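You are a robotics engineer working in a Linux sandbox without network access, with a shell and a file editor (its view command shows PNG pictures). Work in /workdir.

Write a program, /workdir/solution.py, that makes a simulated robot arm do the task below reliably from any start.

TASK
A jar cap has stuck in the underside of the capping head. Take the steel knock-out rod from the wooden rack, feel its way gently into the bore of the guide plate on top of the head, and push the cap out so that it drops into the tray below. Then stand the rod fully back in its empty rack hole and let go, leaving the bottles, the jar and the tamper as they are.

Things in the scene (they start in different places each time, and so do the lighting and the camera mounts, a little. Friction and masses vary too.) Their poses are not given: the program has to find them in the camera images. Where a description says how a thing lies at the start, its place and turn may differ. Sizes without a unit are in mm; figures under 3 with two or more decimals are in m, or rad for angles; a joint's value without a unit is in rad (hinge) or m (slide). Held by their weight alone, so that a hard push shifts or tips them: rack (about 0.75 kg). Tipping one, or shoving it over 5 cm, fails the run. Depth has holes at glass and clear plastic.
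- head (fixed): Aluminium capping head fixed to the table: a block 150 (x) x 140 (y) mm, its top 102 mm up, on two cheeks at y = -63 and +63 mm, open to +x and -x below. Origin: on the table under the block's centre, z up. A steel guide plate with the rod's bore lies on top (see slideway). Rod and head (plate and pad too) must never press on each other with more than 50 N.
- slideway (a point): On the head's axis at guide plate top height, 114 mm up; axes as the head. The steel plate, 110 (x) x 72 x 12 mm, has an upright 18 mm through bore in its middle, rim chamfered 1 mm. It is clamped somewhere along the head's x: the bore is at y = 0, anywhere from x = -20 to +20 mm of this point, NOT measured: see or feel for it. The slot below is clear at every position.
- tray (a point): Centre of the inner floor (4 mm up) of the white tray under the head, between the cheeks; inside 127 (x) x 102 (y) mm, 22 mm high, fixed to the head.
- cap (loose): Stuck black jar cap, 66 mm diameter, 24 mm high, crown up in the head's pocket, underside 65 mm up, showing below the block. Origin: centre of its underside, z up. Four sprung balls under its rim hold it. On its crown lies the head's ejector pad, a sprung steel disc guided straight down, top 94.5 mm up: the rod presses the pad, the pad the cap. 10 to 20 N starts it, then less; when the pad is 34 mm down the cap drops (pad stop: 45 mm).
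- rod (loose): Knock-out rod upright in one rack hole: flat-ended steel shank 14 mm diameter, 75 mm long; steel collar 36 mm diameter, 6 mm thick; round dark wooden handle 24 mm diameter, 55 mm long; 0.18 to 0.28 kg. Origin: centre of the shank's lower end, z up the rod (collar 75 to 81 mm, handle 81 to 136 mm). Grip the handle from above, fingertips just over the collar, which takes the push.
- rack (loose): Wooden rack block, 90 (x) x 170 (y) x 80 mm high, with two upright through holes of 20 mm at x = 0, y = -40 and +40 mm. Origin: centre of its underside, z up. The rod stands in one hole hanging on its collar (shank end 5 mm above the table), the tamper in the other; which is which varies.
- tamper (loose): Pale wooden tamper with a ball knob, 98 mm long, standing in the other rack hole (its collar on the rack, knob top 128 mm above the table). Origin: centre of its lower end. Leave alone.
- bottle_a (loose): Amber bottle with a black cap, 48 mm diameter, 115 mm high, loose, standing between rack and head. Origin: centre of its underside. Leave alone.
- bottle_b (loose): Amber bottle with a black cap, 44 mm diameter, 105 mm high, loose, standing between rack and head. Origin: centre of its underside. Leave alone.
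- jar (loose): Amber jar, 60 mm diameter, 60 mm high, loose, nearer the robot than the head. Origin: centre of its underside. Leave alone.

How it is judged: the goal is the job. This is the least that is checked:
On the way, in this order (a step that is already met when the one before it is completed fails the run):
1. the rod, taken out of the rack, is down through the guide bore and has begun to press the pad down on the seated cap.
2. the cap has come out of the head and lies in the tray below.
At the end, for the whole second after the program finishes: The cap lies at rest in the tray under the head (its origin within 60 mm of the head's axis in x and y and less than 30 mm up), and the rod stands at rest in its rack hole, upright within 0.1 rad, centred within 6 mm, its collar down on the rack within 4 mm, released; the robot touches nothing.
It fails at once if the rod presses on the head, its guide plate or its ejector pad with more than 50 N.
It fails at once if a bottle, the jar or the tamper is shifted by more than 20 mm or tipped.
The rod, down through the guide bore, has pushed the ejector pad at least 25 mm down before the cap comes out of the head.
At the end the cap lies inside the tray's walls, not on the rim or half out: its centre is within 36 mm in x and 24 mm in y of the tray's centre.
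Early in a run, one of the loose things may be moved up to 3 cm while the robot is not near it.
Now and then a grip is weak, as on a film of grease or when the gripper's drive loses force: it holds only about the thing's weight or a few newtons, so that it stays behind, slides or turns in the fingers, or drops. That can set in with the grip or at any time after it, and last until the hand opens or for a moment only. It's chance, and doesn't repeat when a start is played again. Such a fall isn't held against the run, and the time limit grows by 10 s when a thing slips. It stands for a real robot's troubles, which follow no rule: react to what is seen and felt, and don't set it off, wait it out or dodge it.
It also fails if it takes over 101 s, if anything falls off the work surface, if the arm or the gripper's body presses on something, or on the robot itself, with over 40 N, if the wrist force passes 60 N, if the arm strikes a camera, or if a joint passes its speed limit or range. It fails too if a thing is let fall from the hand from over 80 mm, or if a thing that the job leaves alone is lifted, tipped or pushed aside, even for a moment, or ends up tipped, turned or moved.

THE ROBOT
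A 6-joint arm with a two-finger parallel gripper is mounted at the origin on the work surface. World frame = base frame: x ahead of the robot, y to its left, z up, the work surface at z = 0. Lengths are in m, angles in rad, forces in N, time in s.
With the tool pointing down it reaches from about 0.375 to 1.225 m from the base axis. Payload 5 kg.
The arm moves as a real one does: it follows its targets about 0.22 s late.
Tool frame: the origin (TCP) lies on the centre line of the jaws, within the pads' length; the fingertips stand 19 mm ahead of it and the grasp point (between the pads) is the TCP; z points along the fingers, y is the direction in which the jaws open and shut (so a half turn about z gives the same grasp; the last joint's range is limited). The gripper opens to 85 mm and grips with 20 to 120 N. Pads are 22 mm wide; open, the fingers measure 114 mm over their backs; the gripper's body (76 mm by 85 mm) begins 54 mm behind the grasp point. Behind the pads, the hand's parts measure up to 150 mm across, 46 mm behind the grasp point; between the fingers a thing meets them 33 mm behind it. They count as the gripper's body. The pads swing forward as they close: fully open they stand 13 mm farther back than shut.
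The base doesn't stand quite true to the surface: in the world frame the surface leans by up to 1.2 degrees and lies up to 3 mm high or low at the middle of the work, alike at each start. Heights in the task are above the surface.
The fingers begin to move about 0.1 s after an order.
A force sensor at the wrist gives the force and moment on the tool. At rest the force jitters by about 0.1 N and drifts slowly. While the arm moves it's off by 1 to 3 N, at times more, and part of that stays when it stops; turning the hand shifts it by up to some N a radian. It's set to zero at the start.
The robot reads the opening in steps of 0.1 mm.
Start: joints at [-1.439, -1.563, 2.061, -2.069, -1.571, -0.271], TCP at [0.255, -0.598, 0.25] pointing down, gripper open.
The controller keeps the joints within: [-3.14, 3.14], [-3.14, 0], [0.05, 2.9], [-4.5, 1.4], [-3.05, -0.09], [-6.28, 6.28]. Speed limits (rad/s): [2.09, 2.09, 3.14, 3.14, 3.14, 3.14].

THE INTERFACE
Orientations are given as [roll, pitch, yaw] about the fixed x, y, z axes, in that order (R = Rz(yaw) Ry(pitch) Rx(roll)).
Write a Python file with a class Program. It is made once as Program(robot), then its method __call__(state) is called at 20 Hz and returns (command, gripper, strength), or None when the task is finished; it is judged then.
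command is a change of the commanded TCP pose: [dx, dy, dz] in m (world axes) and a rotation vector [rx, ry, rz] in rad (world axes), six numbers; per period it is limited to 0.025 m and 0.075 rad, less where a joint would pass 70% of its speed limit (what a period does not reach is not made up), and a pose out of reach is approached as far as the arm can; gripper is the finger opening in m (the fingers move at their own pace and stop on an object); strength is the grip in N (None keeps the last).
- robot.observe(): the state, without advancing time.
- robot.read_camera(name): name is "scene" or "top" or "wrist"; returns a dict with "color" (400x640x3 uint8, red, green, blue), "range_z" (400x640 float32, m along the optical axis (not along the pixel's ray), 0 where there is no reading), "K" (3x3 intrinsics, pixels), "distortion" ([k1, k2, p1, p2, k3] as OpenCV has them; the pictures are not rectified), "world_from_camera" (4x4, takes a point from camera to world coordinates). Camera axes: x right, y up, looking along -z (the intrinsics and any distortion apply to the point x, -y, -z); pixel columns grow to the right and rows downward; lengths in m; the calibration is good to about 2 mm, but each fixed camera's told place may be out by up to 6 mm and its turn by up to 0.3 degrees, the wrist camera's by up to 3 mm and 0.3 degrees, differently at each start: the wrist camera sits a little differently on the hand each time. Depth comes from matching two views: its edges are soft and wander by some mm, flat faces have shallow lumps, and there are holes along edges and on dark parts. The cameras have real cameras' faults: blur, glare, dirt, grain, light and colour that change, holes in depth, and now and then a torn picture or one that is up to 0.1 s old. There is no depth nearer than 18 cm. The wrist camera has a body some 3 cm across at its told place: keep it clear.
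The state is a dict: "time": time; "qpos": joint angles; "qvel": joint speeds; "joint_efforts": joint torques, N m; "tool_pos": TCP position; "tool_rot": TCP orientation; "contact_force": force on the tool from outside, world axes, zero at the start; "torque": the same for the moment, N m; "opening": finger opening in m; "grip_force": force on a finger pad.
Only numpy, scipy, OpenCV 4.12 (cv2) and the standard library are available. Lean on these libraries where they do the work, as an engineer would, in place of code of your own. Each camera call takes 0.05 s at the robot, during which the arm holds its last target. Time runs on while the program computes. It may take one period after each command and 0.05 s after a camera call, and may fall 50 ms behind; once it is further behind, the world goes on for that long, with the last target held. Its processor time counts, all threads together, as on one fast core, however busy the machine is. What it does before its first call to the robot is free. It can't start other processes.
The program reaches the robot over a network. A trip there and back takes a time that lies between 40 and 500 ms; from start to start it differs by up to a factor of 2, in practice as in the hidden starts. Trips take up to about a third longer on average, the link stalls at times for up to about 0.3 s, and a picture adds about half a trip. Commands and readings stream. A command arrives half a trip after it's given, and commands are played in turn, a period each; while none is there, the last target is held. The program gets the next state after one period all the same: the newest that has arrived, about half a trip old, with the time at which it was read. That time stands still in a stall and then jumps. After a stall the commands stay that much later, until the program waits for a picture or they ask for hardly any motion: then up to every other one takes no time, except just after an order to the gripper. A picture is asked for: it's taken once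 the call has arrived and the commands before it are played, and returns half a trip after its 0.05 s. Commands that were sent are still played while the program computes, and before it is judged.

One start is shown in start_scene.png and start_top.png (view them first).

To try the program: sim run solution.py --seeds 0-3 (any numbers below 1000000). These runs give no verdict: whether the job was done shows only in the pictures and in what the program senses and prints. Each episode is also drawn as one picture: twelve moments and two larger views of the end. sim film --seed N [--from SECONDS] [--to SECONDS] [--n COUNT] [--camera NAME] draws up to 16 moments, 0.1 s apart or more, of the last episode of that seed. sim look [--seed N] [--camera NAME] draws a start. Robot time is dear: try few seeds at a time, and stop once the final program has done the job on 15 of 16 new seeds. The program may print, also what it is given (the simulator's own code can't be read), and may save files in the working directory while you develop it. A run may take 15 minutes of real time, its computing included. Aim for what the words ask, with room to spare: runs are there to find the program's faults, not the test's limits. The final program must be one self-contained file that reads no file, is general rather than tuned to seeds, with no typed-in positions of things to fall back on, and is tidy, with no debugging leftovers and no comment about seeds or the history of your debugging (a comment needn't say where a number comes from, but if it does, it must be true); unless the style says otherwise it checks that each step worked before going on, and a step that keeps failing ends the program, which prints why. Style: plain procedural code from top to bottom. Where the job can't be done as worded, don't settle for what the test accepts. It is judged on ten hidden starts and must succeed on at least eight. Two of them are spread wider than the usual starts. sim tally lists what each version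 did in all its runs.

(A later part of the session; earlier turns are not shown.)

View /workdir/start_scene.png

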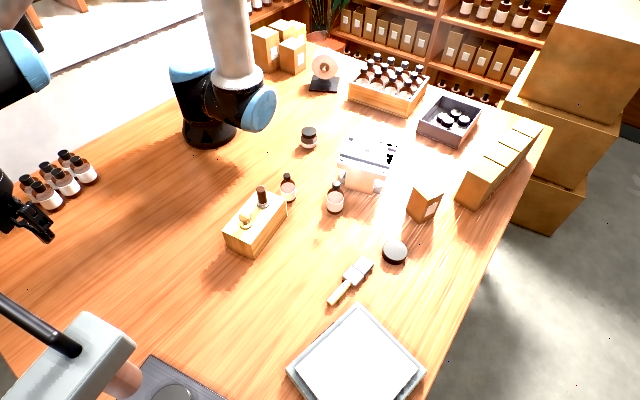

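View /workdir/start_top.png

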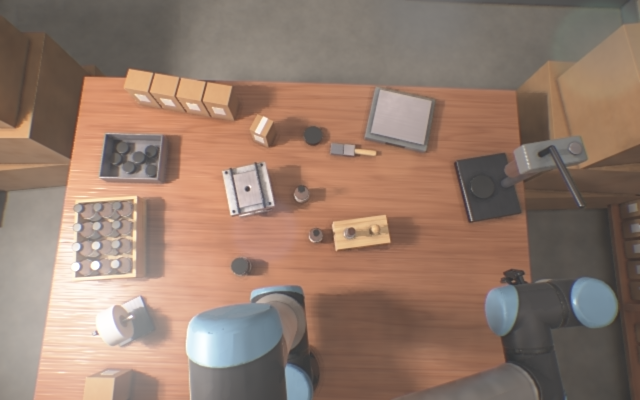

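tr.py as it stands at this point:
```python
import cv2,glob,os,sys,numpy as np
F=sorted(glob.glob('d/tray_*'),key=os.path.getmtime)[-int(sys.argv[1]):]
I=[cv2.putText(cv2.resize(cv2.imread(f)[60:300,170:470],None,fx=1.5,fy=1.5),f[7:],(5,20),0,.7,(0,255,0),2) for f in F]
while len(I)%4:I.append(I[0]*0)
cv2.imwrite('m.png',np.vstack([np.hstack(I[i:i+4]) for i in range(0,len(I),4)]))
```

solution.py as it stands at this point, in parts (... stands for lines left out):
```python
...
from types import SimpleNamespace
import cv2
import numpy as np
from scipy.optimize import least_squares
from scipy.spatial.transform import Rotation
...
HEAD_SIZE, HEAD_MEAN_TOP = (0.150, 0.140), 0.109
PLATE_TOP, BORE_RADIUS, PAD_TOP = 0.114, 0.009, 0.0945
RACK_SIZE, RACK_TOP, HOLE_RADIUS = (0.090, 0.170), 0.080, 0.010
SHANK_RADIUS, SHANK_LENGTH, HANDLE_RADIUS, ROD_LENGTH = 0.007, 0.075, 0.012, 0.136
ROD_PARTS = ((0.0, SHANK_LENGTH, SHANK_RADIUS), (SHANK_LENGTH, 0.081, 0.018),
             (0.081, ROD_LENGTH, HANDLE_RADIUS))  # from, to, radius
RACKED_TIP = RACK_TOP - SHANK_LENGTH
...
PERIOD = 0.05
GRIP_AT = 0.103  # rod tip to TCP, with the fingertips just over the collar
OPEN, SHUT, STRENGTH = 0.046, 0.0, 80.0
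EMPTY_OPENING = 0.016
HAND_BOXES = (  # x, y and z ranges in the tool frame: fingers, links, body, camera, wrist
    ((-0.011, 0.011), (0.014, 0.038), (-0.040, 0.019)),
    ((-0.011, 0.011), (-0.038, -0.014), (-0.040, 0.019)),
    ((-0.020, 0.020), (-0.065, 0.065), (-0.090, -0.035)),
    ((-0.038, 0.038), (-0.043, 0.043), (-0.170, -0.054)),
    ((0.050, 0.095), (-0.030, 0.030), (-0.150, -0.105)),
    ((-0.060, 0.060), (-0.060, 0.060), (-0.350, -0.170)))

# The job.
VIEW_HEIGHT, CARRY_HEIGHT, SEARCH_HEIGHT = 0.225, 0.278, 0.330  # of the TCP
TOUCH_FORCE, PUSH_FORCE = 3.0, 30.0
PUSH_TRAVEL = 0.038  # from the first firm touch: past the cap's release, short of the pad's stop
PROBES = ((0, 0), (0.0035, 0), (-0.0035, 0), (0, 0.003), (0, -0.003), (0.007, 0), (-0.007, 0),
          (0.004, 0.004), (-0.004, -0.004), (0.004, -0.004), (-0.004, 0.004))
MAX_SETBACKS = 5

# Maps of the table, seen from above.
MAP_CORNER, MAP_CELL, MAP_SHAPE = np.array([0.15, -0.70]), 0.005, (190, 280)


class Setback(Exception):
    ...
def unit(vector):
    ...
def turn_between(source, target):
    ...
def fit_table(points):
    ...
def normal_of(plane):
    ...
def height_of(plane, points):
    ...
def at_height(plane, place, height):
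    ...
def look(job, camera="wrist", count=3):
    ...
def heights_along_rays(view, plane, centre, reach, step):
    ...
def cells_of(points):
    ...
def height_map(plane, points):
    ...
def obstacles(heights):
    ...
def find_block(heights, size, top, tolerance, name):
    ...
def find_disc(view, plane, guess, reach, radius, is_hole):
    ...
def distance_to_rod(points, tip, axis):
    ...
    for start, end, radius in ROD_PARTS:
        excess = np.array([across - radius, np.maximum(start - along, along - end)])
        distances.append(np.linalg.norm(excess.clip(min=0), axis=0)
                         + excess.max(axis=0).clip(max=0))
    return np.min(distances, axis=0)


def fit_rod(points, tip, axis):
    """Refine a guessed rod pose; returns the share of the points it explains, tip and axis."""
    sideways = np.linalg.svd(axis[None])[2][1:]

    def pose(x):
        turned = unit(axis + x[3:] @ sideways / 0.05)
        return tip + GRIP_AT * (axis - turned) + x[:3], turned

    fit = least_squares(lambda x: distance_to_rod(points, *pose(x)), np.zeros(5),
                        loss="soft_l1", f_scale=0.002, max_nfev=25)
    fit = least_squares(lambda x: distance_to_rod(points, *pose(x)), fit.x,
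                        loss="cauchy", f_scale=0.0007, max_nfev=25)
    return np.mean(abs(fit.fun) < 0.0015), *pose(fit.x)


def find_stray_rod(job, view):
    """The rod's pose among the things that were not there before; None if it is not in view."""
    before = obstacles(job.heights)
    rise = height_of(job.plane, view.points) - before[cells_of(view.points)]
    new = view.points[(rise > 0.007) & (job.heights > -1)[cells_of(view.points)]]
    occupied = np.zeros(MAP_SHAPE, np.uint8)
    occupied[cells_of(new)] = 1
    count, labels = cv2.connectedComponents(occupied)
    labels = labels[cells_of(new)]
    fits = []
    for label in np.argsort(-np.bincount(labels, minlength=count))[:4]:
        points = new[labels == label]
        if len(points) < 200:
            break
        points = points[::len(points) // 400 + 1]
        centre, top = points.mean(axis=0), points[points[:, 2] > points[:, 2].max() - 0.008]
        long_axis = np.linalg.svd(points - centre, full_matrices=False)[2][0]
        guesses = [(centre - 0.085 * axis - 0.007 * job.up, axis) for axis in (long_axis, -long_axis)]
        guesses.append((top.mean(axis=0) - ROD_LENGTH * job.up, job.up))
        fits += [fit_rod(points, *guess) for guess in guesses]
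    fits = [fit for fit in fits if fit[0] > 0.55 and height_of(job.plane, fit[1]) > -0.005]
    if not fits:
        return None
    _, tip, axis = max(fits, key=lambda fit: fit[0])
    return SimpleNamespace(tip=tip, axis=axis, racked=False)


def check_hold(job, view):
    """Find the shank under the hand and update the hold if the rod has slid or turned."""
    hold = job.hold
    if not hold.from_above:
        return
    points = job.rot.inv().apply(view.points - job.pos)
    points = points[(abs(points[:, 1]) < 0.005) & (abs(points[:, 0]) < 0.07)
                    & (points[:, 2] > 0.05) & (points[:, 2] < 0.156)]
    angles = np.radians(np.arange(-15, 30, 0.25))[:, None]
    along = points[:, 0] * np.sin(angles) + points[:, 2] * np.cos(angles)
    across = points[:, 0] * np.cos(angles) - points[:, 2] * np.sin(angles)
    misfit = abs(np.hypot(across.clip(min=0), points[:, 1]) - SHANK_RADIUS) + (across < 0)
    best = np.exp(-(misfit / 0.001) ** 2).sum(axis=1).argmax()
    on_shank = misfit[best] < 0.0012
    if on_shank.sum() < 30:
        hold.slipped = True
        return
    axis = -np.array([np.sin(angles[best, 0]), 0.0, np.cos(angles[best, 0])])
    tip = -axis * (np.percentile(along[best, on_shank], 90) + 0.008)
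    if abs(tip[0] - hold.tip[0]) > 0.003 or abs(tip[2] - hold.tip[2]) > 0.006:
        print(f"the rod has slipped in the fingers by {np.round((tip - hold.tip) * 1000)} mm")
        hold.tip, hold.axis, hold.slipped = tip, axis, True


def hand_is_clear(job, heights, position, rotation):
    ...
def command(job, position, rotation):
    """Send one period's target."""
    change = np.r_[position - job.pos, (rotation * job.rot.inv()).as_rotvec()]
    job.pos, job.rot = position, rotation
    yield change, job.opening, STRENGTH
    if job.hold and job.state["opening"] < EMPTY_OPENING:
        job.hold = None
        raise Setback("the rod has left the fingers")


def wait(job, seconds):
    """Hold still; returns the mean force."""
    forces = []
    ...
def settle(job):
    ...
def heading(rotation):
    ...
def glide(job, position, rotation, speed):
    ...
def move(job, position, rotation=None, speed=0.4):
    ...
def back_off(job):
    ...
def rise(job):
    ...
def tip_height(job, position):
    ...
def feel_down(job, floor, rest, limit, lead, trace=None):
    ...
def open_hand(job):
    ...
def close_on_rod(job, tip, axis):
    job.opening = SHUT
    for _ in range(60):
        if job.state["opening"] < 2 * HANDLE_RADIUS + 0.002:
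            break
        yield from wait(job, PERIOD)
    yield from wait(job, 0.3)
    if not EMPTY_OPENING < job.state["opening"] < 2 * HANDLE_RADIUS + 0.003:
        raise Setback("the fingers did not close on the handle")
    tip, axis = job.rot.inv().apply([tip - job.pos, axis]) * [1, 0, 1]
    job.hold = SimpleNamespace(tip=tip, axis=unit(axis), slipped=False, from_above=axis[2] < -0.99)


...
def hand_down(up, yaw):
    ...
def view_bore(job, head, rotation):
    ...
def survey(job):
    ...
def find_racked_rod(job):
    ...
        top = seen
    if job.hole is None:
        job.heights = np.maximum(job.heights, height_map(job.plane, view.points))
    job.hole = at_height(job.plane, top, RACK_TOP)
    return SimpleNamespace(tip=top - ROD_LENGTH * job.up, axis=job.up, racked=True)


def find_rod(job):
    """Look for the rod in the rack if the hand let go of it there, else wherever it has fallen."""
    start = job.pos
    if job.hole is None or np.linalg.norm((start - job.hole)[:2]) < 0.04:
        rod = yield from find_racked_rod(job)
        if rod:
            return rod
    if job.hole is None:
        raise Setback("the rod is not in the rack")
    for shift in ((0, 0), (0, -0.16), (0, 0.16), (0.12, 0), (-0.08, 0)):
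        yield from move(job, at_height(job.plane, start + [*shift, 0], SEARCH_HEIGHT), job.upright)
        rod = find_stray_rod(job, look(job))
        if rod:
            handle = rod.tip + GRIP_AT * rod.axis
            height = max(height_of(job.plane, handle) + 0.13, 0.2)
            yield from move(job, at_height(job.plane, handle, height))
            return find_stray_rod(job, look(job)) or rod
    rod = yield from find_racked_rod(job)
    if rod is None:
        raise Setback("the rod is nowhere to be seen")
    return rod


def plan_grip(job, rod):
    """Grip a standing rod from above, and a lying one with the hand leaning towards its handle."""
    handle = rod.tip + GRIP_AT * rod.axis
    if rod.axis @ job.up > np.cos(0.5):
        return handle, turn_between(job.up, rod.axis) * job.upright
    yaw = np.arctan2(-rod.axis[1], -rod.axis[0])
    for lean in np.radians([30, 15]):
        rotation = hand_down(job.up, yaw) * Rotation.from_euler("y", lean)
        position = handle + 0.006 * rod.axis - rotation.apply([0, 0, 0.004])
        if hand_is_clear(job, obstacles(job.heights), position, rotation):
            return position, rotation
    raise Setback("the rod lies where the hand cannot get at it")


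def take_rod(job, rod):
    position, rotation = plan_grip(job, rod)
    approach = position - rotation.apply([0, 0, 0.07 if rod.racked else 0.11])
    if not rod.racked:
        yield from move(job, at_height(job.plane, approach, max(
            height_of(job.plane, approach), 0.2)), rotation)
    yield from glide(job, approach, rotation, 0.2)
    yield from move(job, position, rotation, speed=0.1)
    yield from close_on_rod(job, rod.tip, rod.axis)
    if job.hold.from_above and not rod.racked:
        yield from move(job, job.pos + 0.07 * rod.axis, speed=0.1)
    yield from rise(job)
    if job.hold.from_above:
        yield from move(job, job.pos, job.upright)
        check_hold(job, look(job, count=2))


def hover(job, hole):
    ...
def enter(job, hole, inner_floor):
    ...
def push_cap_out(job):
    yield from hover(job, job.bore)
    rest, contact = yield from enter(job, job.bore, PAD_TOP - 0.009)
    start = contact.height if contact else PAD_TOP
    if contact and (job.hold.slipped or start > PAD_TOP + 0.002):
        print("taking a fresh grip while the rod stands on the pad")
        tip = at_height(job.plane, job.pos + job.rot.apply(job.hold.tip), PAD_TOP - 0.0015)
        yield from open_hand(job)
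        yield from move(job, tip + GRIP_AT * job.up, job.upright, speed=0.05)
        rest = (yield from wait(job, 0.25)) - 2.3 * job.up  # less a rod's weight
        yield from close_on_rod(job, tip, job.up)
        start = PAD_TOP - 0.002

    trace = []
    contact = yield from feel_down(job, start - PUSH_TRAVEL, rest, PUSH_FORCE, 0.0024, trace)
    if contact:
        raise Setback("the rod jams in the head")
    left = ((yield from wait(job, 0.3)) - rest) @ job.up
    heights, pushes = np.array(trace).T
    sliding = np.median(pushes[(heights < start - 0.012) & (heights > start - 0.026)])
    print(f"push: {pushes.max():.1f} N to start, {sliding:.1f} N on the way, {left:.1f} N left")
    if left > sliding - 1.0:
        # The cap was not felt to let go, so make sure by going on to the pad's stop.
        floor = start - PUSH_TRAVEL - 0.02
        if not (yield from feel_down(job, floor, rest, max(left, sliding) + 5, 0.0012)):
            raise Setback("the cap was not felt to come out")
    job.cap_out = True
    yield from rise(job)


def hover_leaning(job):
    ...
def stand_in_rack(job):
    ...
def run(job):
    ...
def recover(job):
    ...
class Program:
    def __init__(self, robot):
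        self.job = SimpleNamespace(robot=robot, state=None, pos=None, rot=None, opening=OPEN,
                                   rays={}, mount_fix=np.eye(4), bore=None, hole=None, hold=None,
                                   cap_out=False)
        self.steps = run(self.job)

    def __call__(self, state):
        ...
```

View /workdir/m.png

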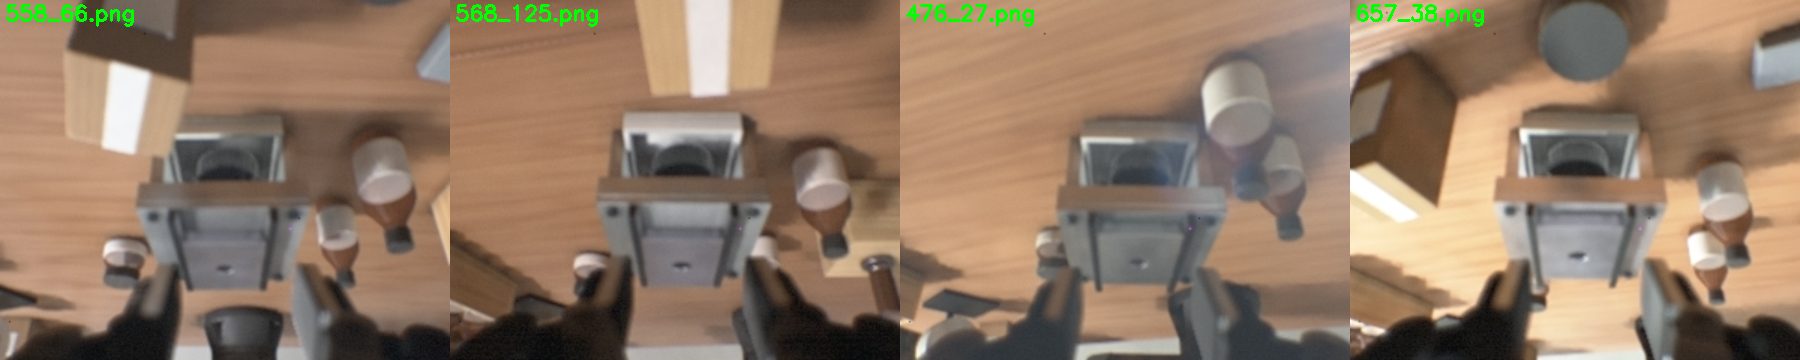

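```bash
cd /workdir; sim run dev.py --seeds 6-13 | grep -v -e drawn -e '\[hover' -e printed; python3 tr.py 8
```

View /workdir/m.png

```text
seed 6: ran (63.13 s, 0.58 s of it while the program computed)
  peaks (forces smoothed over 0.04 s; joint_speed as a share of its limit): {'wrist_N': 10.55, 'joint_speed': 0.54}
      [survey 0.0-8.6] 
      [find_rod 8.6-12.7] (array([ 0.6383, -0.1459,  0.0069]), array([-0.001, -0.009,  1.   ]), True)
      [take_rod 12.7-18.5] 
      [enter 21.3-27.8] 0.0925
    push: 13.6 N to start, 4.4 N on the way, 1.5 N left
      [push_cap_out 18.5-36.2] 
      [enter 38.8-44.5] None
      [stand_in_rack 36.2-54.5] 
      [find_rod 54.5-54.5] (array([ 0.6388, -0.1459,  0.007 ]), array([-0.001, -0.009,  1.   ]), True)
    done: the cap is out and the rod stands in the rack
    END 54.5 fix [-0.5 -0.7 -0.1]
    id 519_193
    id 519_193
seed 7: ran (63.38 s, 0.63 s of it while the program computed)
  peaks (forces smoothed over 0.04 s; joint_speed as a share of its limit): {'wrist_N': 15.14, 'joint_speed': 0.51}
      [survey 0.0-8.9] 
      [find_rod 8.9-13.5] (array([ 0.6079, -0.2303,  0.0037]), array([-0.002, -0.009,  1.   ]), True)
      [take_rod 13.5-19.3] 
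      [enter 22.6-29.5] 0.0934
    push: 13.1 N to start, 4.2 N on the way, 1.6 N left
      [push_cap_out 19.3-38.3] 
      [enter 41.1-47.2] None
      [stand_in_rack 38.3-57.1] 
      [find_rod 57.1-57.2] (array([ 0.6085, -0.2299,  0.0038]), array([-0.002, -0.009,  1.   ]), True)
    done: the cap is out and the rod stands in the rack
    END 57.2 fix [ 1.6 -0.3  0.2]
    id 572_199
    id 572_199
seed 8: ran (72.2 s, 0.69 s of it while the program computed)
  peaks (forces smoothed over 0.04 s; joint_speed as a share of its limit): {'wrist_N': 13.6, 'joint_speed': 0.54}
      [survey 0.0-9.0] 
      [find_rod 9.0-14.0] (array([ 0.4863, -0.2074,  0.0041]), array([-0.001, -0.009,  1.   ]), True)
    setback at 18.7 s: the rod has left the fingers
      [find_rod 20.5-21.7] (array([ 0.4855, -0.2071,  0.004 ]), array([-0.001, -0.009,  1.   ]), True)
      [take_rod 21.7-27.7] 
      [enter 30.9-38.0] 0.0927
    push: 12.8 N to start, 3.7 N on the way, 1.5 N left
      [push_cap_out 27.7-47.0] 
      [enter 49.9-56.0] None
      [stand_in_rack 47.0-66.5] 
      [find_rod 66.5-66.6] (array([ 0.4873, -0.2076,  0.0041]), array([-0.001, -0.009,  1.   ]), True)
    done: the cap is out and the rod stands in the rack
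    END 66.6 fix [1.9 0.3 0.2]
    id 515_198
    id 515_198
seed 9: ran (58.88 s, 0.56 s of it while the program computed)
  peaks (forces smoothed over 0.04 s; joint_speed as a share of its limit): {'wrist_N': 11.03, 'joint_speed': 0.51}
      [survey 0.0-8.2] 
      [find_rod 8.2-12.1] (array([ 0.5958, -0.227 ,  0.0047]), array([-0.001, -0.009,  1.   ]), True)
      [take_rod 12.1-17.7] 
      [enter 20.5-27.3] 0.0924
    push: 13.3 N to start, 4.2 N on the way, 1.6 N left
      [push_cap_out 17.7-36.0] 
      [enter 38.6-44.3] None
      [stand_in_rack 36.0-53.8] 
      [find_rod 53.8-53.9] (array([ 0.5964, -0.2274,  0.0049]), array([-0.001, -0.009,  1.   ]), True)
    done: the cap is out and the rod stands in the rack
    END 53.9 fix [-0.6 -0.1 -0.2]
    id 523_147
    id 523_147
seed 10: ran (68.94 s, 0.65 s of it while the program computed)
  peaks (forces smoothed over 0.04 s; joint_speed as a share of its limit): {'wrist_N': 16.07, 'joint_speed': 0.49}
      [survey 0.0-9.1] 
      [find_rod 9.1-13.9] (array([ 0.5285, -0.2594,  0.0006]), array([-0.002, -0.009,  1.   ]), True)
      [take_rod 13.9-19.9] 
      [enter 23.1-30.9] 0.0934
    push: 14.3 N to start, 5.1 N on the way, 1.5 N left
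      [push_cap_out 19.9-40.3] 
      [enter 43.0-49.3] None
      [stand_in_rack 40.3-59.7] 
      [find_rod 59.7-59.8] (array([ 0.5296, -0.2591,  0.0007]), array([-0.002, -0.009,  1.   ]), True)
    done: the cap is out and the rod stands in the rack
    END 59.8 fix [2.2 1.7 0.4]
    id 566_145
    id 566_145
seed 11: ran (64.31 s, 0.71 s of it while the program computed)
  peaks (forces smoothed over 0.04 s; joint_speed as a share of its limit): {'wrist_N': 12.34, 'joint_speed': 0.53}
      [survey 0.0-8.8] 
      [find_rod 8.8-13.3] (array([ 0.6923, -0.1473,  0.0032]), array([-0.001, -0.009,  1.   ]), True)
      [take_rod 13.3-19.1] 
      [enter 22.1-28.8] 0.093
    push: 13.2 N to start, 4.2 N on the way, 1.6 N left
      [push_cap_out 19.1-37.2] 
      [enter 39.8-45.5] None
      [stand_in_rack 37.2-55.6] 
      [find_rod 55.6-55.7] (array([ 0.6929, -0.1478,  0.0033]), array([-0.001, -0.009,  1.   ]), True)
    done: the cap is out and the rod stands in the rack
    END 55.7 fix [0.3 1.8 0.6]
    id 508_199
    id 508_199
seed 12: ran (66.57 s, 0.82 s of it while the program computed)
  peaks (forces smoothed over 0.04 s; joint_speed as a share of its limit): {'wrist_N': 13.88, 'joint_speed': 0.5}
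      [survey 0.0-9.5] 
      [find_rod 9.5-14.2] (array([ 0.6562, -0.0735,  0.0068]), array([-0.001, -0.009,  1.   ]), True)
      [take_rod 14.2-20.2] 
      [enter 23.0-30.7] 0.0924
    push: 14.4 N to start, 5.0 N on the way, 1.6 N left
      [push_cap_out 20.2-40.8] 
      [enter 43.1-49.6] None
      [stand_in_rack 40.8-60.2] 
      [find_rod 60.2-60.3] (array([ 0.6572, -0.0738,  0.0069]), array([-0.001, -0.009,  1.   ]), True)
    done: the cap is out and the rod stands in the rack
    END 60.3 fix [ 0.6 -1.3 -0.4]
    id 558_254
    id 558_254
seed 13: ran (64.98 s, 0.71 s of it while the program computed)
  peaks (forces smoothed over 0.04 s; joint_speed as a share of its limit): {'wrist_N': 14.85, 'joint_speed': 0.48}
      [survey 0.0-8.9] 
      [find_rod 8.9-13.1] (array([ 0.4937, -0.1374,  0.0055]), array([-0.002, -0.009,  1.   ]), True)
      [take_rod 13.1-18.8] 
      [enter 21.8-28.9] 0.0925
    push: 15.2 N to start, 5.3 N on the way, 1.6 N left
      [push_cap_out 18.8-37.6] 
      [enter 40.1-45.7] None
      [stand_in_rack 37.6-56.4] 
      [find_rod 56.4-56.5] (array([ 0.4944, -0.138 ,  0.0055]), array([-0.002, -0.009,  1.   ]), True)
    done: the cap is out and the rod stands in the rack
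    END 56.5 fix [-0.3 -0.  -0.2]
    id 631_206
    id 631_206
8 run
```

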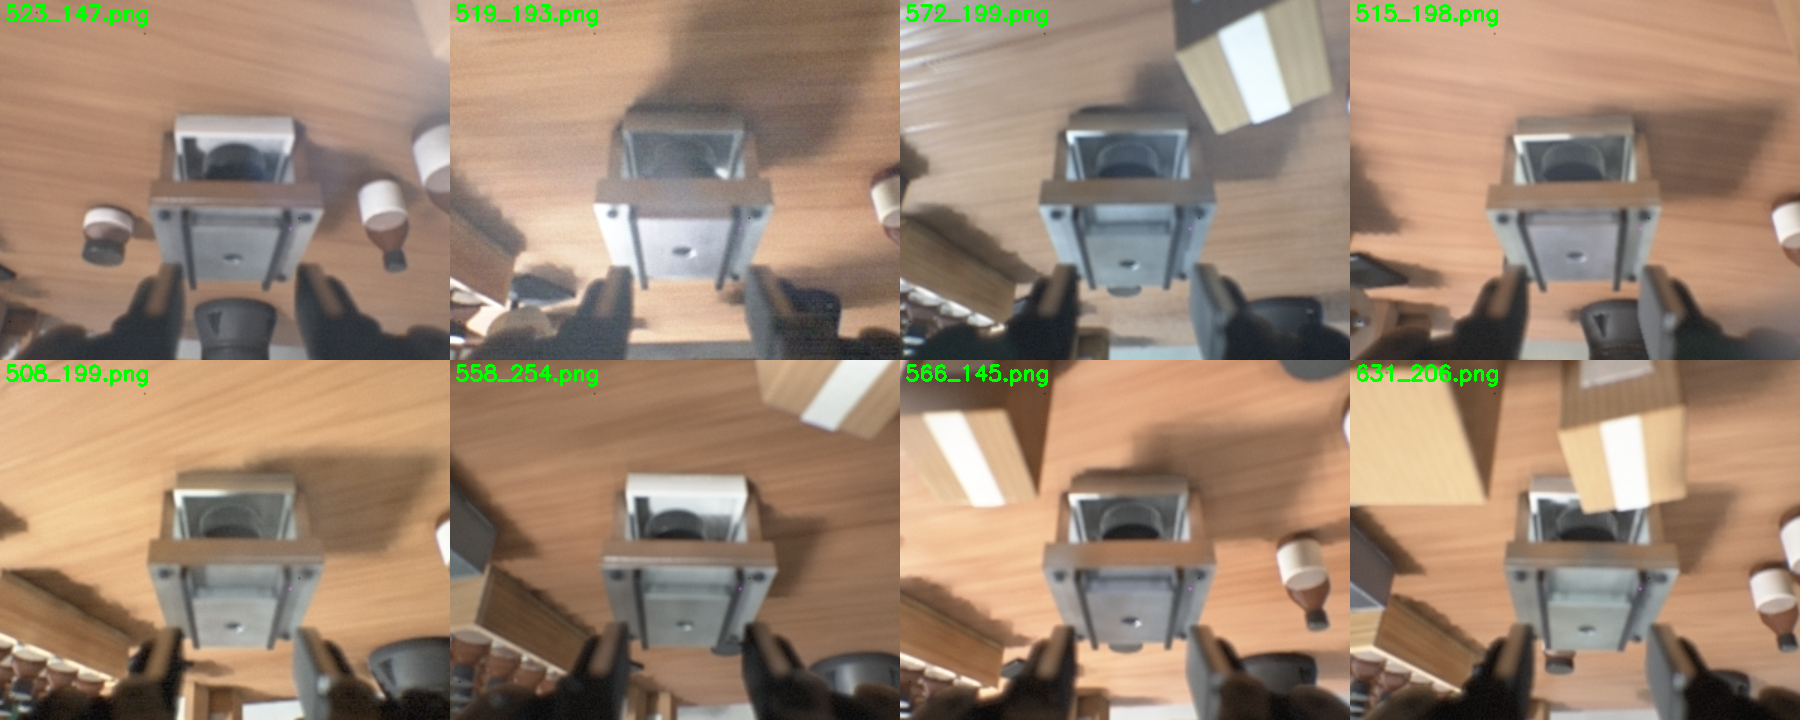

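```bash
cd /workdir; python3 -c "
import pickle,numpy as np
F,L,J=pickle.load(open('d/r_515_198.pk','rb'))
for s,p,ph,h in L[::2]:
    if 16<s['time']<19.3: print(round(s['time'],2),round(s['tool_pos'][2],4),s['contact_force'].round(1),round(s['opening'],4),round(s['grip_force'],1))
"
cat > inj.txt <<'E'
def INJECT(s,st,c):
    job=s.job
    if job.bore is None: return c
    mode=MODES.get(int(job.bore[0]*100+.0)*0+min(MODES,key=lambda k:abs(k-job.bore[0]*1e3-job.bore[1]*1e3)))
    t=st['time']
    if s.inj is None:
        go=False
        if mode=='bias' : job.bore=job.bore+job.upright.apply([-.0045,.001,0]);s.inj=-1e3;print('INJ bias')
        if job.hold:
            u=np.linalg.norm((st['tool_pos']-job.hole)[:2])/np.linalg.norm((job.bore-job.hole)[:2])
            if mode=='drop': go=u>U and job.phase=='hover'
            if mode=='dropback': go=u<U and job.cap_out
            if mode=='head': go=job.cap_out
            if mode=='slide': go=u>.5 and job.phase=='hover'
        if go: s.inj=len(s.log);print('INJ',mode,t,st['tool_pos'])
    if s.inj is not None:
        n=len(s.log)-s.inj
        if n<{'slide':1,'head':26}.get(mode,8): return c[0],(.0235 if mode=='slide' else .028),c[2]
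    return c
E
cat > mk.sh <<'E'
cat solution.py wrap.txt inj.txt > devi.py; echo "MODES=$1; U=${2:-.35}" >> devi.py
E
sh mk.sh "{717:'drop',812:'dropback',624:'head',503:'bias'}" .4; sim run devi.py --seeds 2,3,12,6 | grep -v -e printed
```

```text
16.07 0.1463 [7.2 5.3 0.2] 0.046 0.0
16.16 0.1376 [ 8.5  6.6 -0.6] 0.046 0.0
16.26 0.1285 [7.4 6.8 0.4] 0.046 0.0
16.36 0.1205 [8.4 6.3 0.1] 0.046 0.0
16.45 0.1146 [ 7.8  6.6 -0.8] 0.046 0.0
16.57 0.11 [ 7.3  5.5 -0.2] 0.046 0.0
16.67 0.1082 [ 7.4  6.3 -0.2] 0.046 0.0
16.74 0.1076 [7.9 6.3 0.1] 0.046 0.0
16.87 0.1072 [7.7 6.3 0.1] 0.046 0.0
16.96 0.1071 [7.5 6.4 0.2] 0.046 0.0
17.05 0.1071 [7.9 6.1 0.1] 0.0424 0.0
17.15 0.1071 [7.7 6.3 0.1] 0.0278 0.0
17.26 0.1073 [7.6 6.9 3.2] 0.0224 78.0
17.37 0.1073 [7.7 6.5 3.4] 0.0224 78.0
17.47 0.1072 [ 7.4  5.9 -1.4] 0.0232 32.6
17.57 0.1071 [7.9 5.9 0.4] 0.0237 10.8
17.6 0.1071 [7.8 6.  0.4] 0.0237 10.6
17.76 0.1071 [8.1 6.1 0.2] 0.0237 10.5
17.87 0.1072 [ 7.4  6.4 -1.2] 0.0237 10.5
17.96 0.1075 [ 8.1  6.  -1. ] 0.0237 10.5
18.05 0.1091 [ 8.2  6.4 -1.4] 0.0237 10.5
18.13 0.1121 [ 7.5  6.3 -1.6] 0.0237 10.5
18.26 0.1193 [ 8.2  6.1 -1.5] 0.0237 10.5
18.36 0.1276 [ 6.8  6.9 -0.6] 0.0237 8.5
18.46 0.1377 [ 6.6  5.3 -1. ] 0.0237 6.1
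18.57 0.1506 [ 8.3  6.  -0.6] 0.0231 10.4
18.67 0.1638 [ 8.9  6.4 -0.9] 0.0144 0.0
18.75 0.1755 [ 8.1  5.4 -0.3] 0.0012 0.0
18.87 0.1923 [8.  5.7 0.3] 0.0 0.0
18.97 0.2068 [7.8 6.4 0.1] 0.0 0.0
19.07 0.2187 [7.  5.8 1.8] 0.0083 0.0
19.17 0.2244 [7.1 6.  0.7] 0.0233 0.0
19.27 0.2266 [7.7 6.4 0. ] 0.0383 0.0
seed 2: ran (69.43 s, 0.68 s of it while the program computed)
  peaks (forces smoothed over 0.04 s; joint_speed as a share of its limit): {'wrist_N': 12.87, 'joint_speed': 0.46}
      [survey 0.0-8.6] 
    INJ bias
      [find_rod 8.6-13.2] (array([ 0.5825, -0.2309,  0.0034]), array([-0.002, -0.009,  1.   ]), True)
      [take_rod 13.2-19.2] 
      [hover 19.2-21.8] 
    the rod touched the rim -0.1 mm from the top
      [enter 21.8-34.4] 0.0924
    push: 13.7 N to start, 4.3 N on the way, 1.3 N left
      [push_cap_out 19.2-44.0] 
      [hover 44.0-46.1] 
      [enter 46.1-52.3] None
      [stand_in_rack 44.0-63.1] 
      [find_rod 63.1-63.2] (array([ 0.5832, -0.2315,  0.0034]), array([-0.002, -0.009,  1.   ]), True)
    done: the cap is out and the rod stands in the rack
    END 63.2 fix [0.8 1.8 0.4]
    id 476_22
    id 476_22
seed 3: ran (71.6 s, 0.75 s of it while the program computed)
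  peaks (forces smoothed over 0.04 s; joint_speed as a share of its limit): {'wrist_N': 10.44, 'joint_speed': 0.46}
      [survey 0.0-8.5] 
      [find_rod 8.5-12.7] (array([ 0.5485, -0.3251,  0.0037]), array([-0.002, -0.009,  1.   ]), True)
      [take_rod 12.7-18.2] 
      [hover 18.2-21.3] 
      [enter 21.3-27.9] 0.0932
    push: 13.1 N to start, 4.1 N on the way, 1.7 N left
    INJ head 34.6417 [0.55854794 0.06546465 0.16005366]
    setback at 36.3 s: the rod has left the fingers
      [find_rod 36.9-39.8] (array([0.561 , 0.0657, 0.0515]), array([-0.02 , -0.013,  1.   ]), False)
      [take_rod 39.8-47.4] 
      [hover 47.4-50.4] 
      [enter 50.4-56.1] None
      [stand_in_rack 47.4-65.7] 
      [find_rod 65.7-65.8] (array([ 0.5491, -0.3247,  0.0036]), array([-0.002, -0.009,  1.   ]), True)
    done: the cap is out and the rod stands in the rack
    END 65.8 fix [ 0.3 -0.6 -0.1]
    id 558_65
    id 558_65
seed 12: stopped at 111.01 s: out of time (111.01 s, 0.67 s of it while the program computed)
  peaks (forces smoothed over 0.04 s; joint_speed as a share of its limit): {'wrist_N': 12.03, 'joint_speed': 0.5}
      [survey 0.0-9.4] 
      [find_rod 9.4-14.0] (array([ 0.6563, -0.0736,  0.0068]), array([-0.001, -0.009,  1.   ]), True)
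    setback at 18.6 s: the rod has left the fingers
      [find_rod 20.4-21.4] (array([ 0.6564, -0.0737,  0.0068]), array([-0.001, -0.009,  1.   ]), True)
      [take_rod 21.4-27.4] 
      [hover 27.4-30.4] 
      [enter 30.4-38.1] 0.0923
    push: 14.8 N to start, 5.2 N on the way, 1.9 N left
      [push_cap_out 27.4-47.5] 
    INJ dropback 48.9167 [0.61999086 0.0483225  0.28113638]
    setback at 49.7 s: the rod has left the fingers
    setback at 68.3 s: the rod is nowhere to be seen
    setback at 88.2 s: the rod is nowhere to be seen
    setback at 108.3 s: the rod is nowhere to be seen
    Exception ignored in: <generator object Program.all at 0x7f3d9d2e6200>
    Traceback (most recent call last):
      File "/workdir/devi.py", line 724, in all
        finally: s.dump()
      File "/workdir/devi.py", line 727, in dump
        _pk.dump((s.rb.fr,s.log,{k:v for k,v in vars(s.job).items() if k not in('robot','rays','hold')}),open('d/r_%s.pk'%s.id,'wb'))
    OSError: [Errno 27] File too large
    id 558_254
seed 6: stopped at 63.20 s: the program stopped with an error, or used up its computing time (63.2 s, 2.82 s of it while the program computed)
  peaks (forces smoothed over 0.04 s; joint_speed as a share of its limit): {'wrist_N': 4.73, 'joint_speed': 0.54}
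    Traceback (most recent call last):
      File "/workdir/devi.py", line 719, in all
        s.done=True;s.dump()
                    ~~~~~~^^
      File "/workdir/devi.py", line 727, in dump
        _pk.dump((s.rb.fr,s.log,{k:v for k,v in vars(s.job).items() if k not in('robot','rays','hold')}),open('d/r_%s.pk'%s.id,'wb'))
        ~~~~~~~~^^^^^^^^^^^^^^^^^^^^^^^^^^^^^^^^^^^^^^^^^^^^^^^^^^^^^^^^^^^^^^^^^^^^^^^^^^^^^^^^^^^^^^^^^^^^^^^^^^^^^^^^^^^^^^^^^^^^^
    OSError: [Errno 27] File too large
    
    During handling of the above exception, another exception occurred:
    
    Traceback (most recent call last):
      File "/workdir/devi.py", line 729, in __call__
        c=_P.__call__(s,st);s.log.append((st,s.job.pos,s.job.phase,bool(s.job.hold)))
      File "/workdir/devi.py", line 691, in __call__
        return next(self.steps, None)
      File "/workdir/devi.py", line 724, in all
        finally: s.dump()
                 ~~~~~~^^
      File "/workdir/devi.py", line 727, in dump
        _pk.dump((s.rb.fr,s.log,{k:v for k,v in vars(s.job).items() if k not in('robot','rays','hold')}),open('d/r_%s.pk'%s.id,'wb'))
        ~~~~~~~~^^^^^^^^^^^^^^^^^^^^^^^^^^^^^^^^^^^^^^^^^^^^^^^^^^^^^^^^^^^^^^^^^^^^^^^^^^^^^^^^^^^^^^^^^^^^^^^^^^^^^^^^^^^^^^^^^^^^^
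    OSError: [Errno 27] File too large
      [survey 0.0-8.6] 
      [find_rod 8.6-12.7] (array([ 0.6383, -0.1458,  0.0069]), array([-0.001, -0.009,  1.   ]), True)
      [take_rod 12.7-18.4] 
    INJ drop 19.925 [ 0.5902104  -0.00867749  0.28142979]
    setback at 20.8 s: the rod has left the fingers
      [find_rod 21.4-24.8] (array([ 0.4464, -0.0785,  0.0369]), array([ 0.502,  0.858, -0.112]), False)
    setback at 24.8 s: the rod lies where the hand cannot get at it
      [find_rod 26.7-34.6] (array([0.5524, 0.1005, 0.0124]), array([-0.515, -0.849,  0.121]), False)
    setback at 34.6 s: the rod lies where the hand cannot get at it
      [find_rod 36.6-39.6] (array([0.5519, 0.0992, 0.0111]), array([-0.513, -0.848,  0.133]), False)
    setback at 39.6 s: the rod lies where the hand cannot get at it
      [find_rod 41.5-44.6] (array([0.553 , 0.0993, 0.0115]), array([-0.52 , -0.844,  0.129]), False)
    setback at 44.6 s: the rod lies where the hand cannot get at it
      [find_rod 46.6-56.5] (array([0.5469, 0.0835, 0.0296]), array([-0.545, -0.838, -0.02 ]), False)
    setback at 56.5 s: the rod lies where the hand cannot get at it
      [find_rod 58.3-61.3] (array([0.5458, 0.0832, 0.03  ]), array([-0.54 , -0.842, -0.025]), False)
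    setback at 61.3 s: the rod lies where the hand cannot get at it
    giving up: too many setbacks
    END 63.2 fix [-0.5 -0.8 -0.1]
    id 519_193
    id 519_193
seed 2 drawn, picture: /workdir/pics/film_25_2.png
seed 3 drawn, picture: /workdir/pics/film_25_3.png
seed 6 drawn, picture: /workdir/pics/film_25_6.png
seed 12 drawn, picture: /workdir/pics/film_25_12.png
4 run
```

```bash
cd /workdir; rm -f d/r_519_193.pk d/r_558_254.pk; sim film --seed 12 --from 48.8 --to 56 --n 12 --camera wrist; sim film --seed 6 --from 19.8 --to 25 --n 12 --camera wrist
```

View /workdir/pics/film_25_12.png

View /workdir/pics/film_25_6.png

```text
picture: /workdir/pics/part_0_12.png
picture: /workdir/pics/part_1_6.png
```

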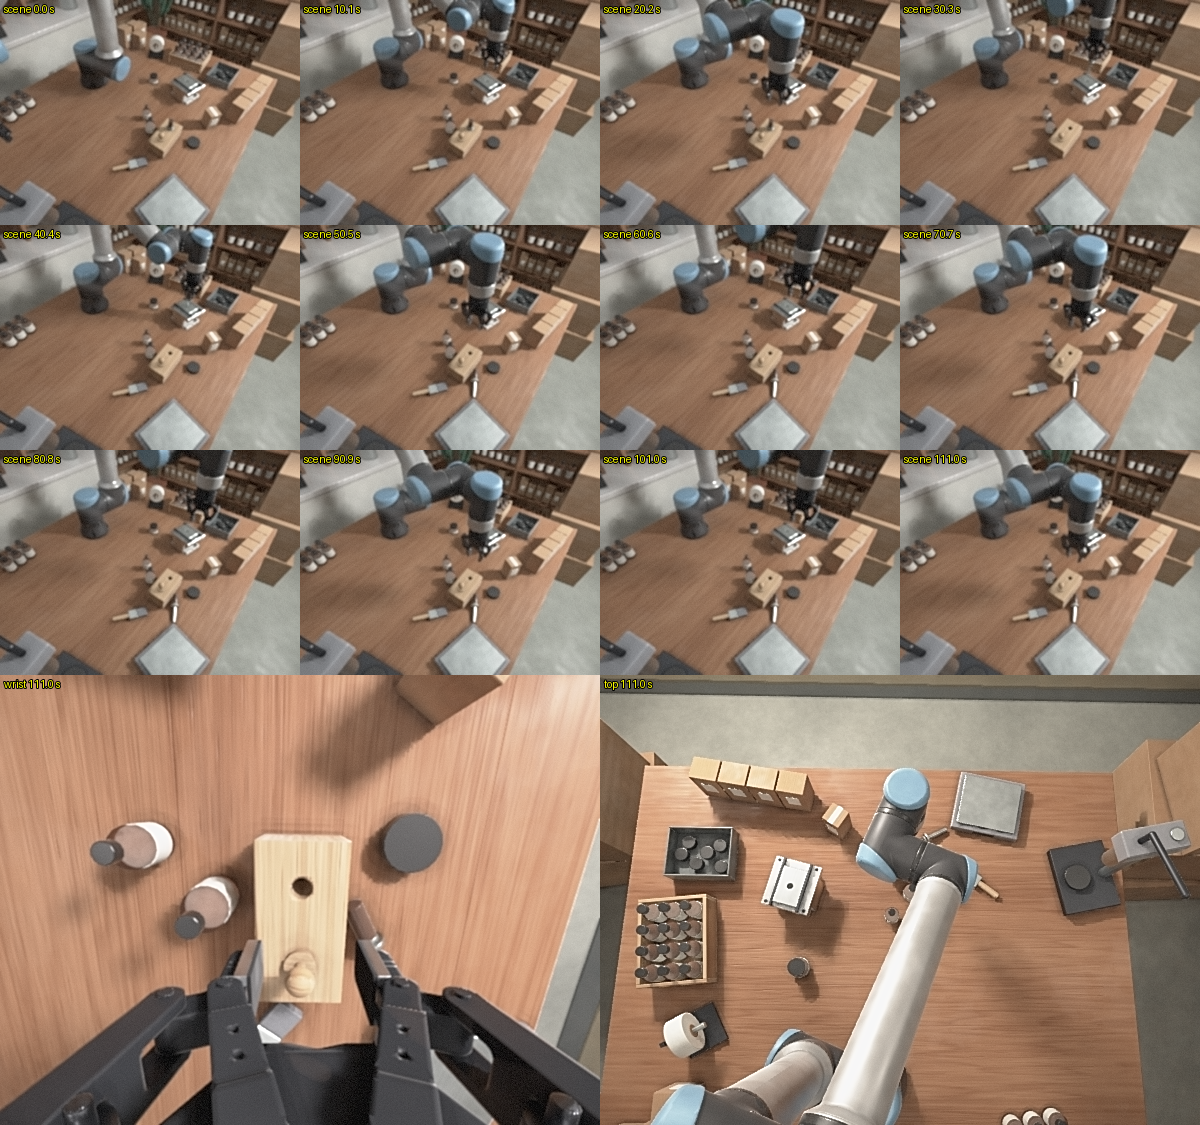

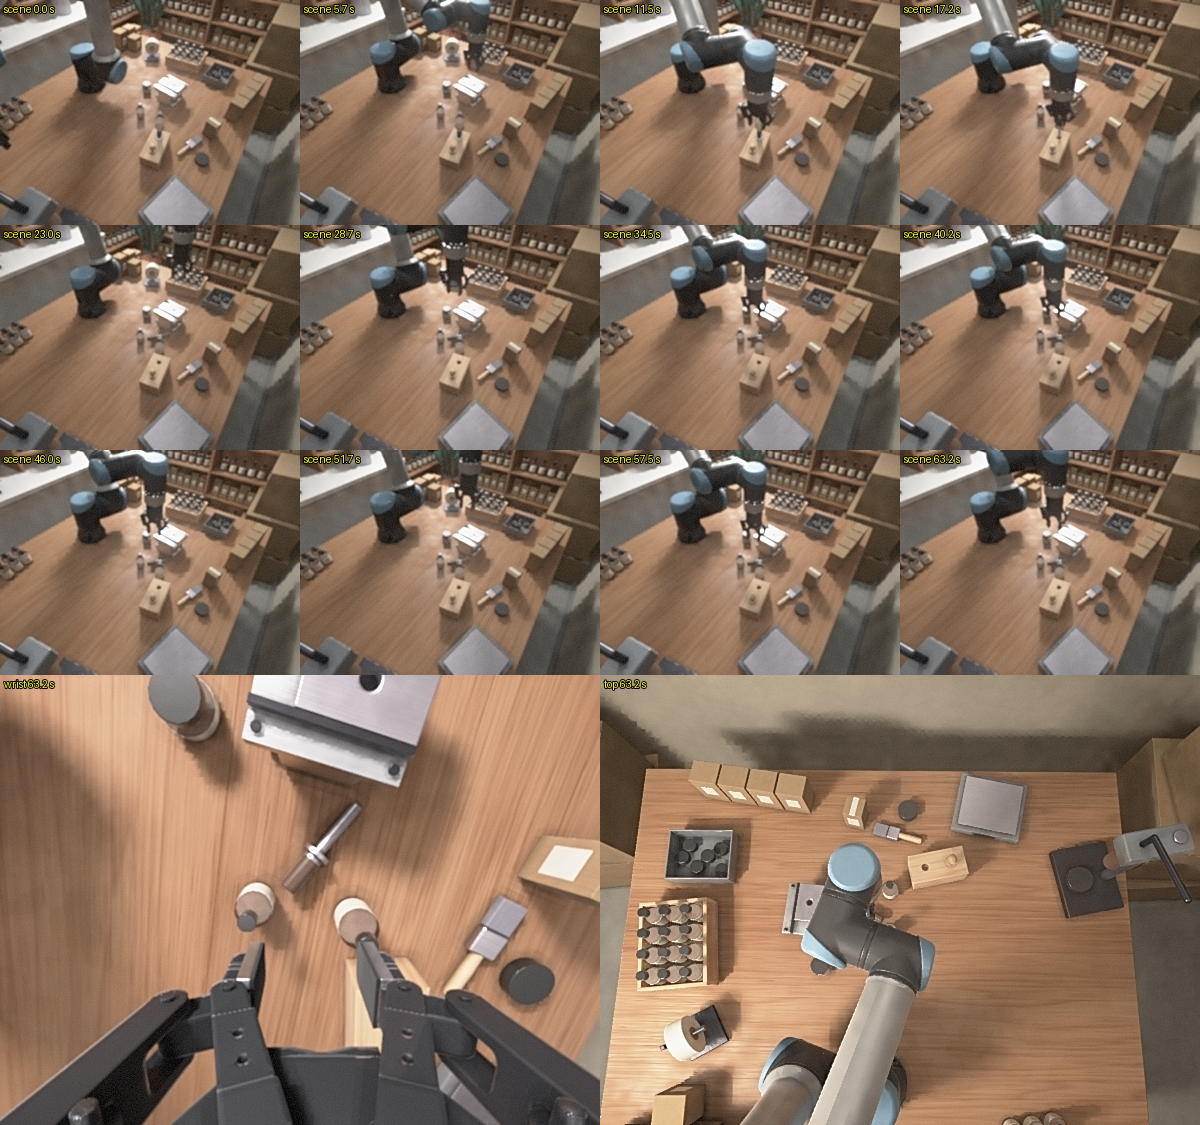

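```bash
cd /workdir; python3 - <<'E'
s=open('solution.py').read()
def rep(a,b):
    global s
    assert s.count(a)==1,a
    s=s.replace(a,b)
def between(a,b,new):
    global s
    i=s.index(a);j=s.index(b);s=s[:i]+new+s[j:]
between("def fit_rod(","def check_hold(",'''def fit_rod(points, tip, axis):
    """Refine a guessed rod pose. Returns tip, axis and where along it the points that fit lie."""
    sideways = np.linalg.svd(axis[None])[2][1:]

    def pose(x):
        turned = unit(axis + x[3:] @ sideways / 0.05)
        return tip + GRIP_AT * (axis - turned) + x[:3], turned

    x = np.zeros(5)
    for scale in (0.003, 0.0007):
        fit = least_squares(lambda x: distance_to_rod(points, *pose(x)), x,
                            loss="cauchy", f_scale=scale, max_nfev=15)
        x = fit.x
    tip, axis = pose(x)
    return tip, axis, (points[abs(fit.fun) < 0.0012] - tip) @ axis


def new_clusters(job, view):
    """The largest groups of points that stand out above what was there at the start."""
    distance = np.linalg.norm(view.cloud - view.pose[:3, 3], axis=2)
    smooth = np.hypot(*np.gradient(distance)) < 0.009 * distance
    points = view.cloud[smooth]
    cells = cells_of(points)
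    rise = height_of(job.plane, points) - obstacles(job.heights)[cells]
    points = points[(rise > 0.006) & (job.heights[cells] > -1)]
    occupied = np.zeros(MAP_SHAPE, np.uint8)
    occupied[cells_of(points)] = 1
    count, labels = cv2.connectedComponents(cv2.dilate(occupied, np.ones((2, 2), np.uint8)))
    labels = labels[cells_of(points)]
    sizes = np.bincount(labels, minlength=count)
    return [points[labels == label] for label in np.argsort(-sizes)[:3] if sizes[label] > 120]


def find_stray_rod(job, view):
    """The pose of the rod where it has fallen or stayed behind; None if it is not in view."""
    best, rod = 0.6, None
    for points in new_clusters(job, view):
        points = points[::len(points) // 400 + 1]
        centre, top = points.mean(axis=0), points[points[:, 2] > points[:, 2].max() - 0.008]
        long_axis = np.linalg.svd(points - centre, full_matrices=False)[2][0]
        guesses = [(centre - along * axis - 0.007 * job.up, axis)
                   for axis in (long_axis, -long_axis) for along in (0.065, 0.08, 0.095)]
        guesses.append((top.mean(axis=0) - ROD_LENGTH * job.up, job.up))
        for guess in guesses:
            tip, axis, along = fit_rod(points, *guess)
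            length_seen = 0.01 * np.sum(np.histogram(along, np.arange(0, 0.145, 0.01))[0] >= 3)
            lowest = height_of(job.plane, np.array([tip, tip + ROD_LENGTH * axis])).min()
            standing = axis @ job.up > STANDING and height_of(job.plane, tip) > 0.04
            if len(along) / len(points) > best and lowest > 0 and (standing or length_seen > 0.085):
                best, rod = len(along) / len(points), SimpleNamespace(tip=tip, axis=axis, racked=False)
    return rod


''')
rep("MAX_SETBACKS = 5","STANDING = np.cos(0.5)  # upward part of the axis of a rod that can be gripped from above\nSEARCH_VIEWS = ((0, 0), (0, -0.2), (0, 0.2), (0.14, -0.2), (0.14, 0.05), (-0.1, -0.2), (-0.1, 0.05))\nMAX_SETBACKS = 5")
rep('''        raise Setback("the rod has left the fingers")
''','''        raise Setback("the rod has left the fingers")
    if job.hold and job.state["grip_force"] < STRENGTH / 2:
        job.hold.slipped = True
    elif job.hold:
        job.last_held = np.array(job.state["tool_pos"])
''')
between("def find_rod(job)","def take_rod(",'''def find_rod(job):
    """Look for the rod in the rack if it was last held there, else wherever it has fallen."""
    if job.last_held is None or np.linalg.norm((job.last_held - job.hole)[:2]) < 0.04:
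        rod = yield from find_racked_rod(job)
        if rod:
            return rod
    if job.last_held is None:
        raise Setback("the rod is not in the rack")
    behind = job.upright.apply([-0.06, 0, 0])  # keeps the fingers out of the view
    for shift in SEARCH_VIEWS:
        place = at_height(job.plane, job.last_held + behind + [*shift, 0], SEARCH_HEIGHT)
        yield from move(job, place, job.upright, speed=0.5)
        rod = find_stray_rod(job, look(job, count=2))
        if rod:
            handle = rod.tip + GRIP_AT * rod.axis
            height = max(height_of(job.plane, handle) + 0.12, 0.19)
            yield from move(job, at_height(job.plane, handle + behind / 2, height))
            rod = find_stray_rod(job, look(job))
        if rod:
            return rod
    raise Setback("the rod is nowhere to be seen")


def plan_grip(job, rod):
    """Grip a standing rod from above, a lying one with the hand leaning towards its handle."""
    handle = rod.tip + GRIP_AT * rod.axis
    if rod.axis @ job.up > STANDING:
        return handle, turn_between(job.up, rod.axis) * job.upright
    heights = obstacles(job.heights)
    yaw = np.arctan2(-rod.axis[1], -rod.axis[0])
    for lean in np.radians([30, 15, 0]):
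        rotation = hand_down(job.up, yaw) * Rotation.from_euler("y", lean)
        for turn in (0, np.pi):
            turned = rotation * Rotation.from_euler("z", turn)
            for along in (0.005, 0.015, -0.004):
                position = handle + along * rod.axis - turned.apply([0, 0, 0.003])
                if hand_is_clear(job, heights, position, turned):
                    return position, turned
    raise Setback("the rod lies where the hand cannot get at it")


''')
rep("bore=None, hole=None, hold=None,\n                                   cap_out=False)","bore=None, hole=None, hold=None,\n                                   last_held=None, cap_out=False)")
rep('''    job.cap_out = True
''','''    job.cap_out = True
    if job.state["grip_force"] < STRENGTH / 2:
        job.hold = None
        raise Setback("the grip is too weak to lift the rod")
''')
rep('''    tip, axis = job.rot.inv().apply([tip - job.pos, axis]) * [1, 0, 1]
''','''    if job.state["grip_force"] < STRENGTH / 2:
        raise Setback("the grip is weak")
    tip, axis = job.rot.inv().apply([tip - job.pos, axis]) * [1, 0, 1]
''')
open('solution.py','w').write(s)
w=open('wrap.txt').read()
w=w.replace("s.fr.append(dict(f,name=n,st=s.job.state,fix=s.job.mount_fix));return f","""s.fr=[g for g in s.fr if g['st'] is not s.job.state][-22:];s.fr.append(dict(f,name=n,st=s.job.state,fix=s.job.mount_fix,color=cv2.imencode('.jpg',f['color'][...,::-1])[1]));return f""")
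w=w.replace("'find_rod','take_rod'","'find_rod','take_rod','hover_leaning'")
open('wrap.txt','w').write(w)
E
sed -i 's/^MAX_SETBACKS = 5/MAX_SETBACKS = 5/' solution.py
sh mk.sh "{717:'drop',812:'drop',624:'dropback',694:'slide',670:'drop'}" .4; echo "MAX_SETBACKS=1" >> devi.py; sim run devi.py --seeds 3,5,6,9 | grep -v -e printed
```

```text
seed 3: ran (74.83 s, 1.48 s of it while the program computed)
  peaks (forces smoothed over 0.04 s; joint_speed as a share of its limit): {'wrist_N': 10.41, 'joint_speed': 0.46}
      [survey 0.0-8.4] 
      [find_rod 8.4-12.6] (array([ 0.5487, -0.3253,  0.0037]), array([-0.002, -0.009,  1.   ]), True)
      [take_rod 12.6-18.3] 
      [hover 18.3-21.3] 
      [enter 21.3-28.0] 0.0932
    push: 12.5 N to start, 4.0 N on the way, 1.4 N left
      [push_cap_out 18.3-36.4] 
    INJ dropback 38.1333 [ 0.55286325 -0.18222804  0.27741283]
    setback at 39.0 s: the rod has left the fingers
    setback at 53.9 s: the rod is nowhere to be seen
    setback at 69.2 s: the rod is nowhere to be seen
    giving up: too many setbacks
    END 69.2 fix [ 0.4 -0.5 -0.1]
    id 558_65
    id 558_65
seed 5: ran (65.23 s, 0.68 s of it while the program computed)
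  peaks (forces smoothed over 0.04 s; joint_speed as a share of its limit): {'wrist_N': 17.18, 'joint_speed': 0.48}
      [survey 0.0-8.7] 
      [find_rod 8.7-12.5] (array([ 0.4684, -0.0891,  0.0029]), array([-0.002, -0.009,  1.   ]), True)
      [take_rod 12.5-18.1] 
    INJ slide 19.4833 [0.52464801 0.02704513 0.27700618]
      [hover 18.1-20.3] 
      [enter 20.3-28.6] 0.0931
    taking a fresh grip while the rod stands on the pad
    push: 15.0 N to start, 5.6 N on the way, 1.9 N left
      [push_cap_out 18.1-38.9] 
      [hover 38.9-40.7] 
      [enter 40.7-46.4] None
      [stand_in_rack 38.9-56.1] 
      [find_rod 56.1-56.2] (array([ 0.4691, -0.0896,  0.0029]), array([-0.002, -0.009,  1.   ]), True)
    done: the cap is out and the rod stands in the rack
    END 56.2 fix [ 0.2 -2.2 -0.7]
    id 569_125
    id 569_125
seed 6: ran (67.08 s, 4.62 s of it while the program computed)
  peaks (forces smoothed over 0.04 s; joint_speed as a share of its limit): {'wrist_N': 5.24, 'joint_speed': 0.54}
      [survey 0.0-8.5] 
      [find_rod 8.5-12.7] (array([ 0.6386, -0.1461,  0.0069]), array([-0.001, -0.009,  1.   ]), True)
      [take_rod 12.7-18.4] 
    INJ drop 19.9417 [0.58646217 0.002466   0.2815424 ]
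    setback at 20.8 s: the rod has left the fingers
      [find_rod 21.4-38.9] (array([0.5548, 0.0848, 0.01  ]), array([-0.215, -0.967,  0.139]), False)
    setback at 38.9 s: the rod lies where the hand cannot get at it
    setback at 58.3 s: the rod is nowhere to be seen
    giving up: too many setbacks
    END 58.3 fix [-0.5 -0.8 -0.1]
    id 519_193
    id 519_193
seed 9: ran (49.68 s, 1.99 s of it while the program computed)
  peaks (forces smoothed over 0.04 s; joint_speed as a share of its limit): {'wrist_N': 4.7, 'joint_speed': 0.51}
      [survey 0.0-8.2] 
      [find_rod 8.2-12.1] (array([ 0.5956, -0.227 ,  0.0047]), array([-0.001, -0.009,  1.   ]), True)
      [take_rod 12.1-17.7] 
    INJ drop 19.2833 [ 0.56396405 -0.06158759  0.27966539]
    setback at 20.0 s: the rod has left the fingers
      [find_rod 20.5-31.1] (array([ 0.5704, -0.0714,  0.0082]), array([-0.188,  0.97 ,  0.151]), False)
    setback at 31.1 s: the rod lies where the hand cannot get at it
      [find_rod 33.1-43.2] (array([ 0.5704, -0.0714,  0.0081]), array([-0.186,  0.97 ,  0.153]), False)
    setback at 43.2 s: the rod lies where the hand cannot get at it
    giving up: too many setbacks
    END 45.3 fix [-0.7 -0.1 -0.3]
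    id 523_147
    id 523_147
seed 3 drawn, picture: /workdir/pics/film_29_3.png
seed 5 drawn, picture: /workdir/pics/film_29_5.png
seed 6 drawn, picture: /workdir/pics/film_29_6.png
seed 9 drawn, picture: /workdir/pics/film_29_9.png
4 run
```

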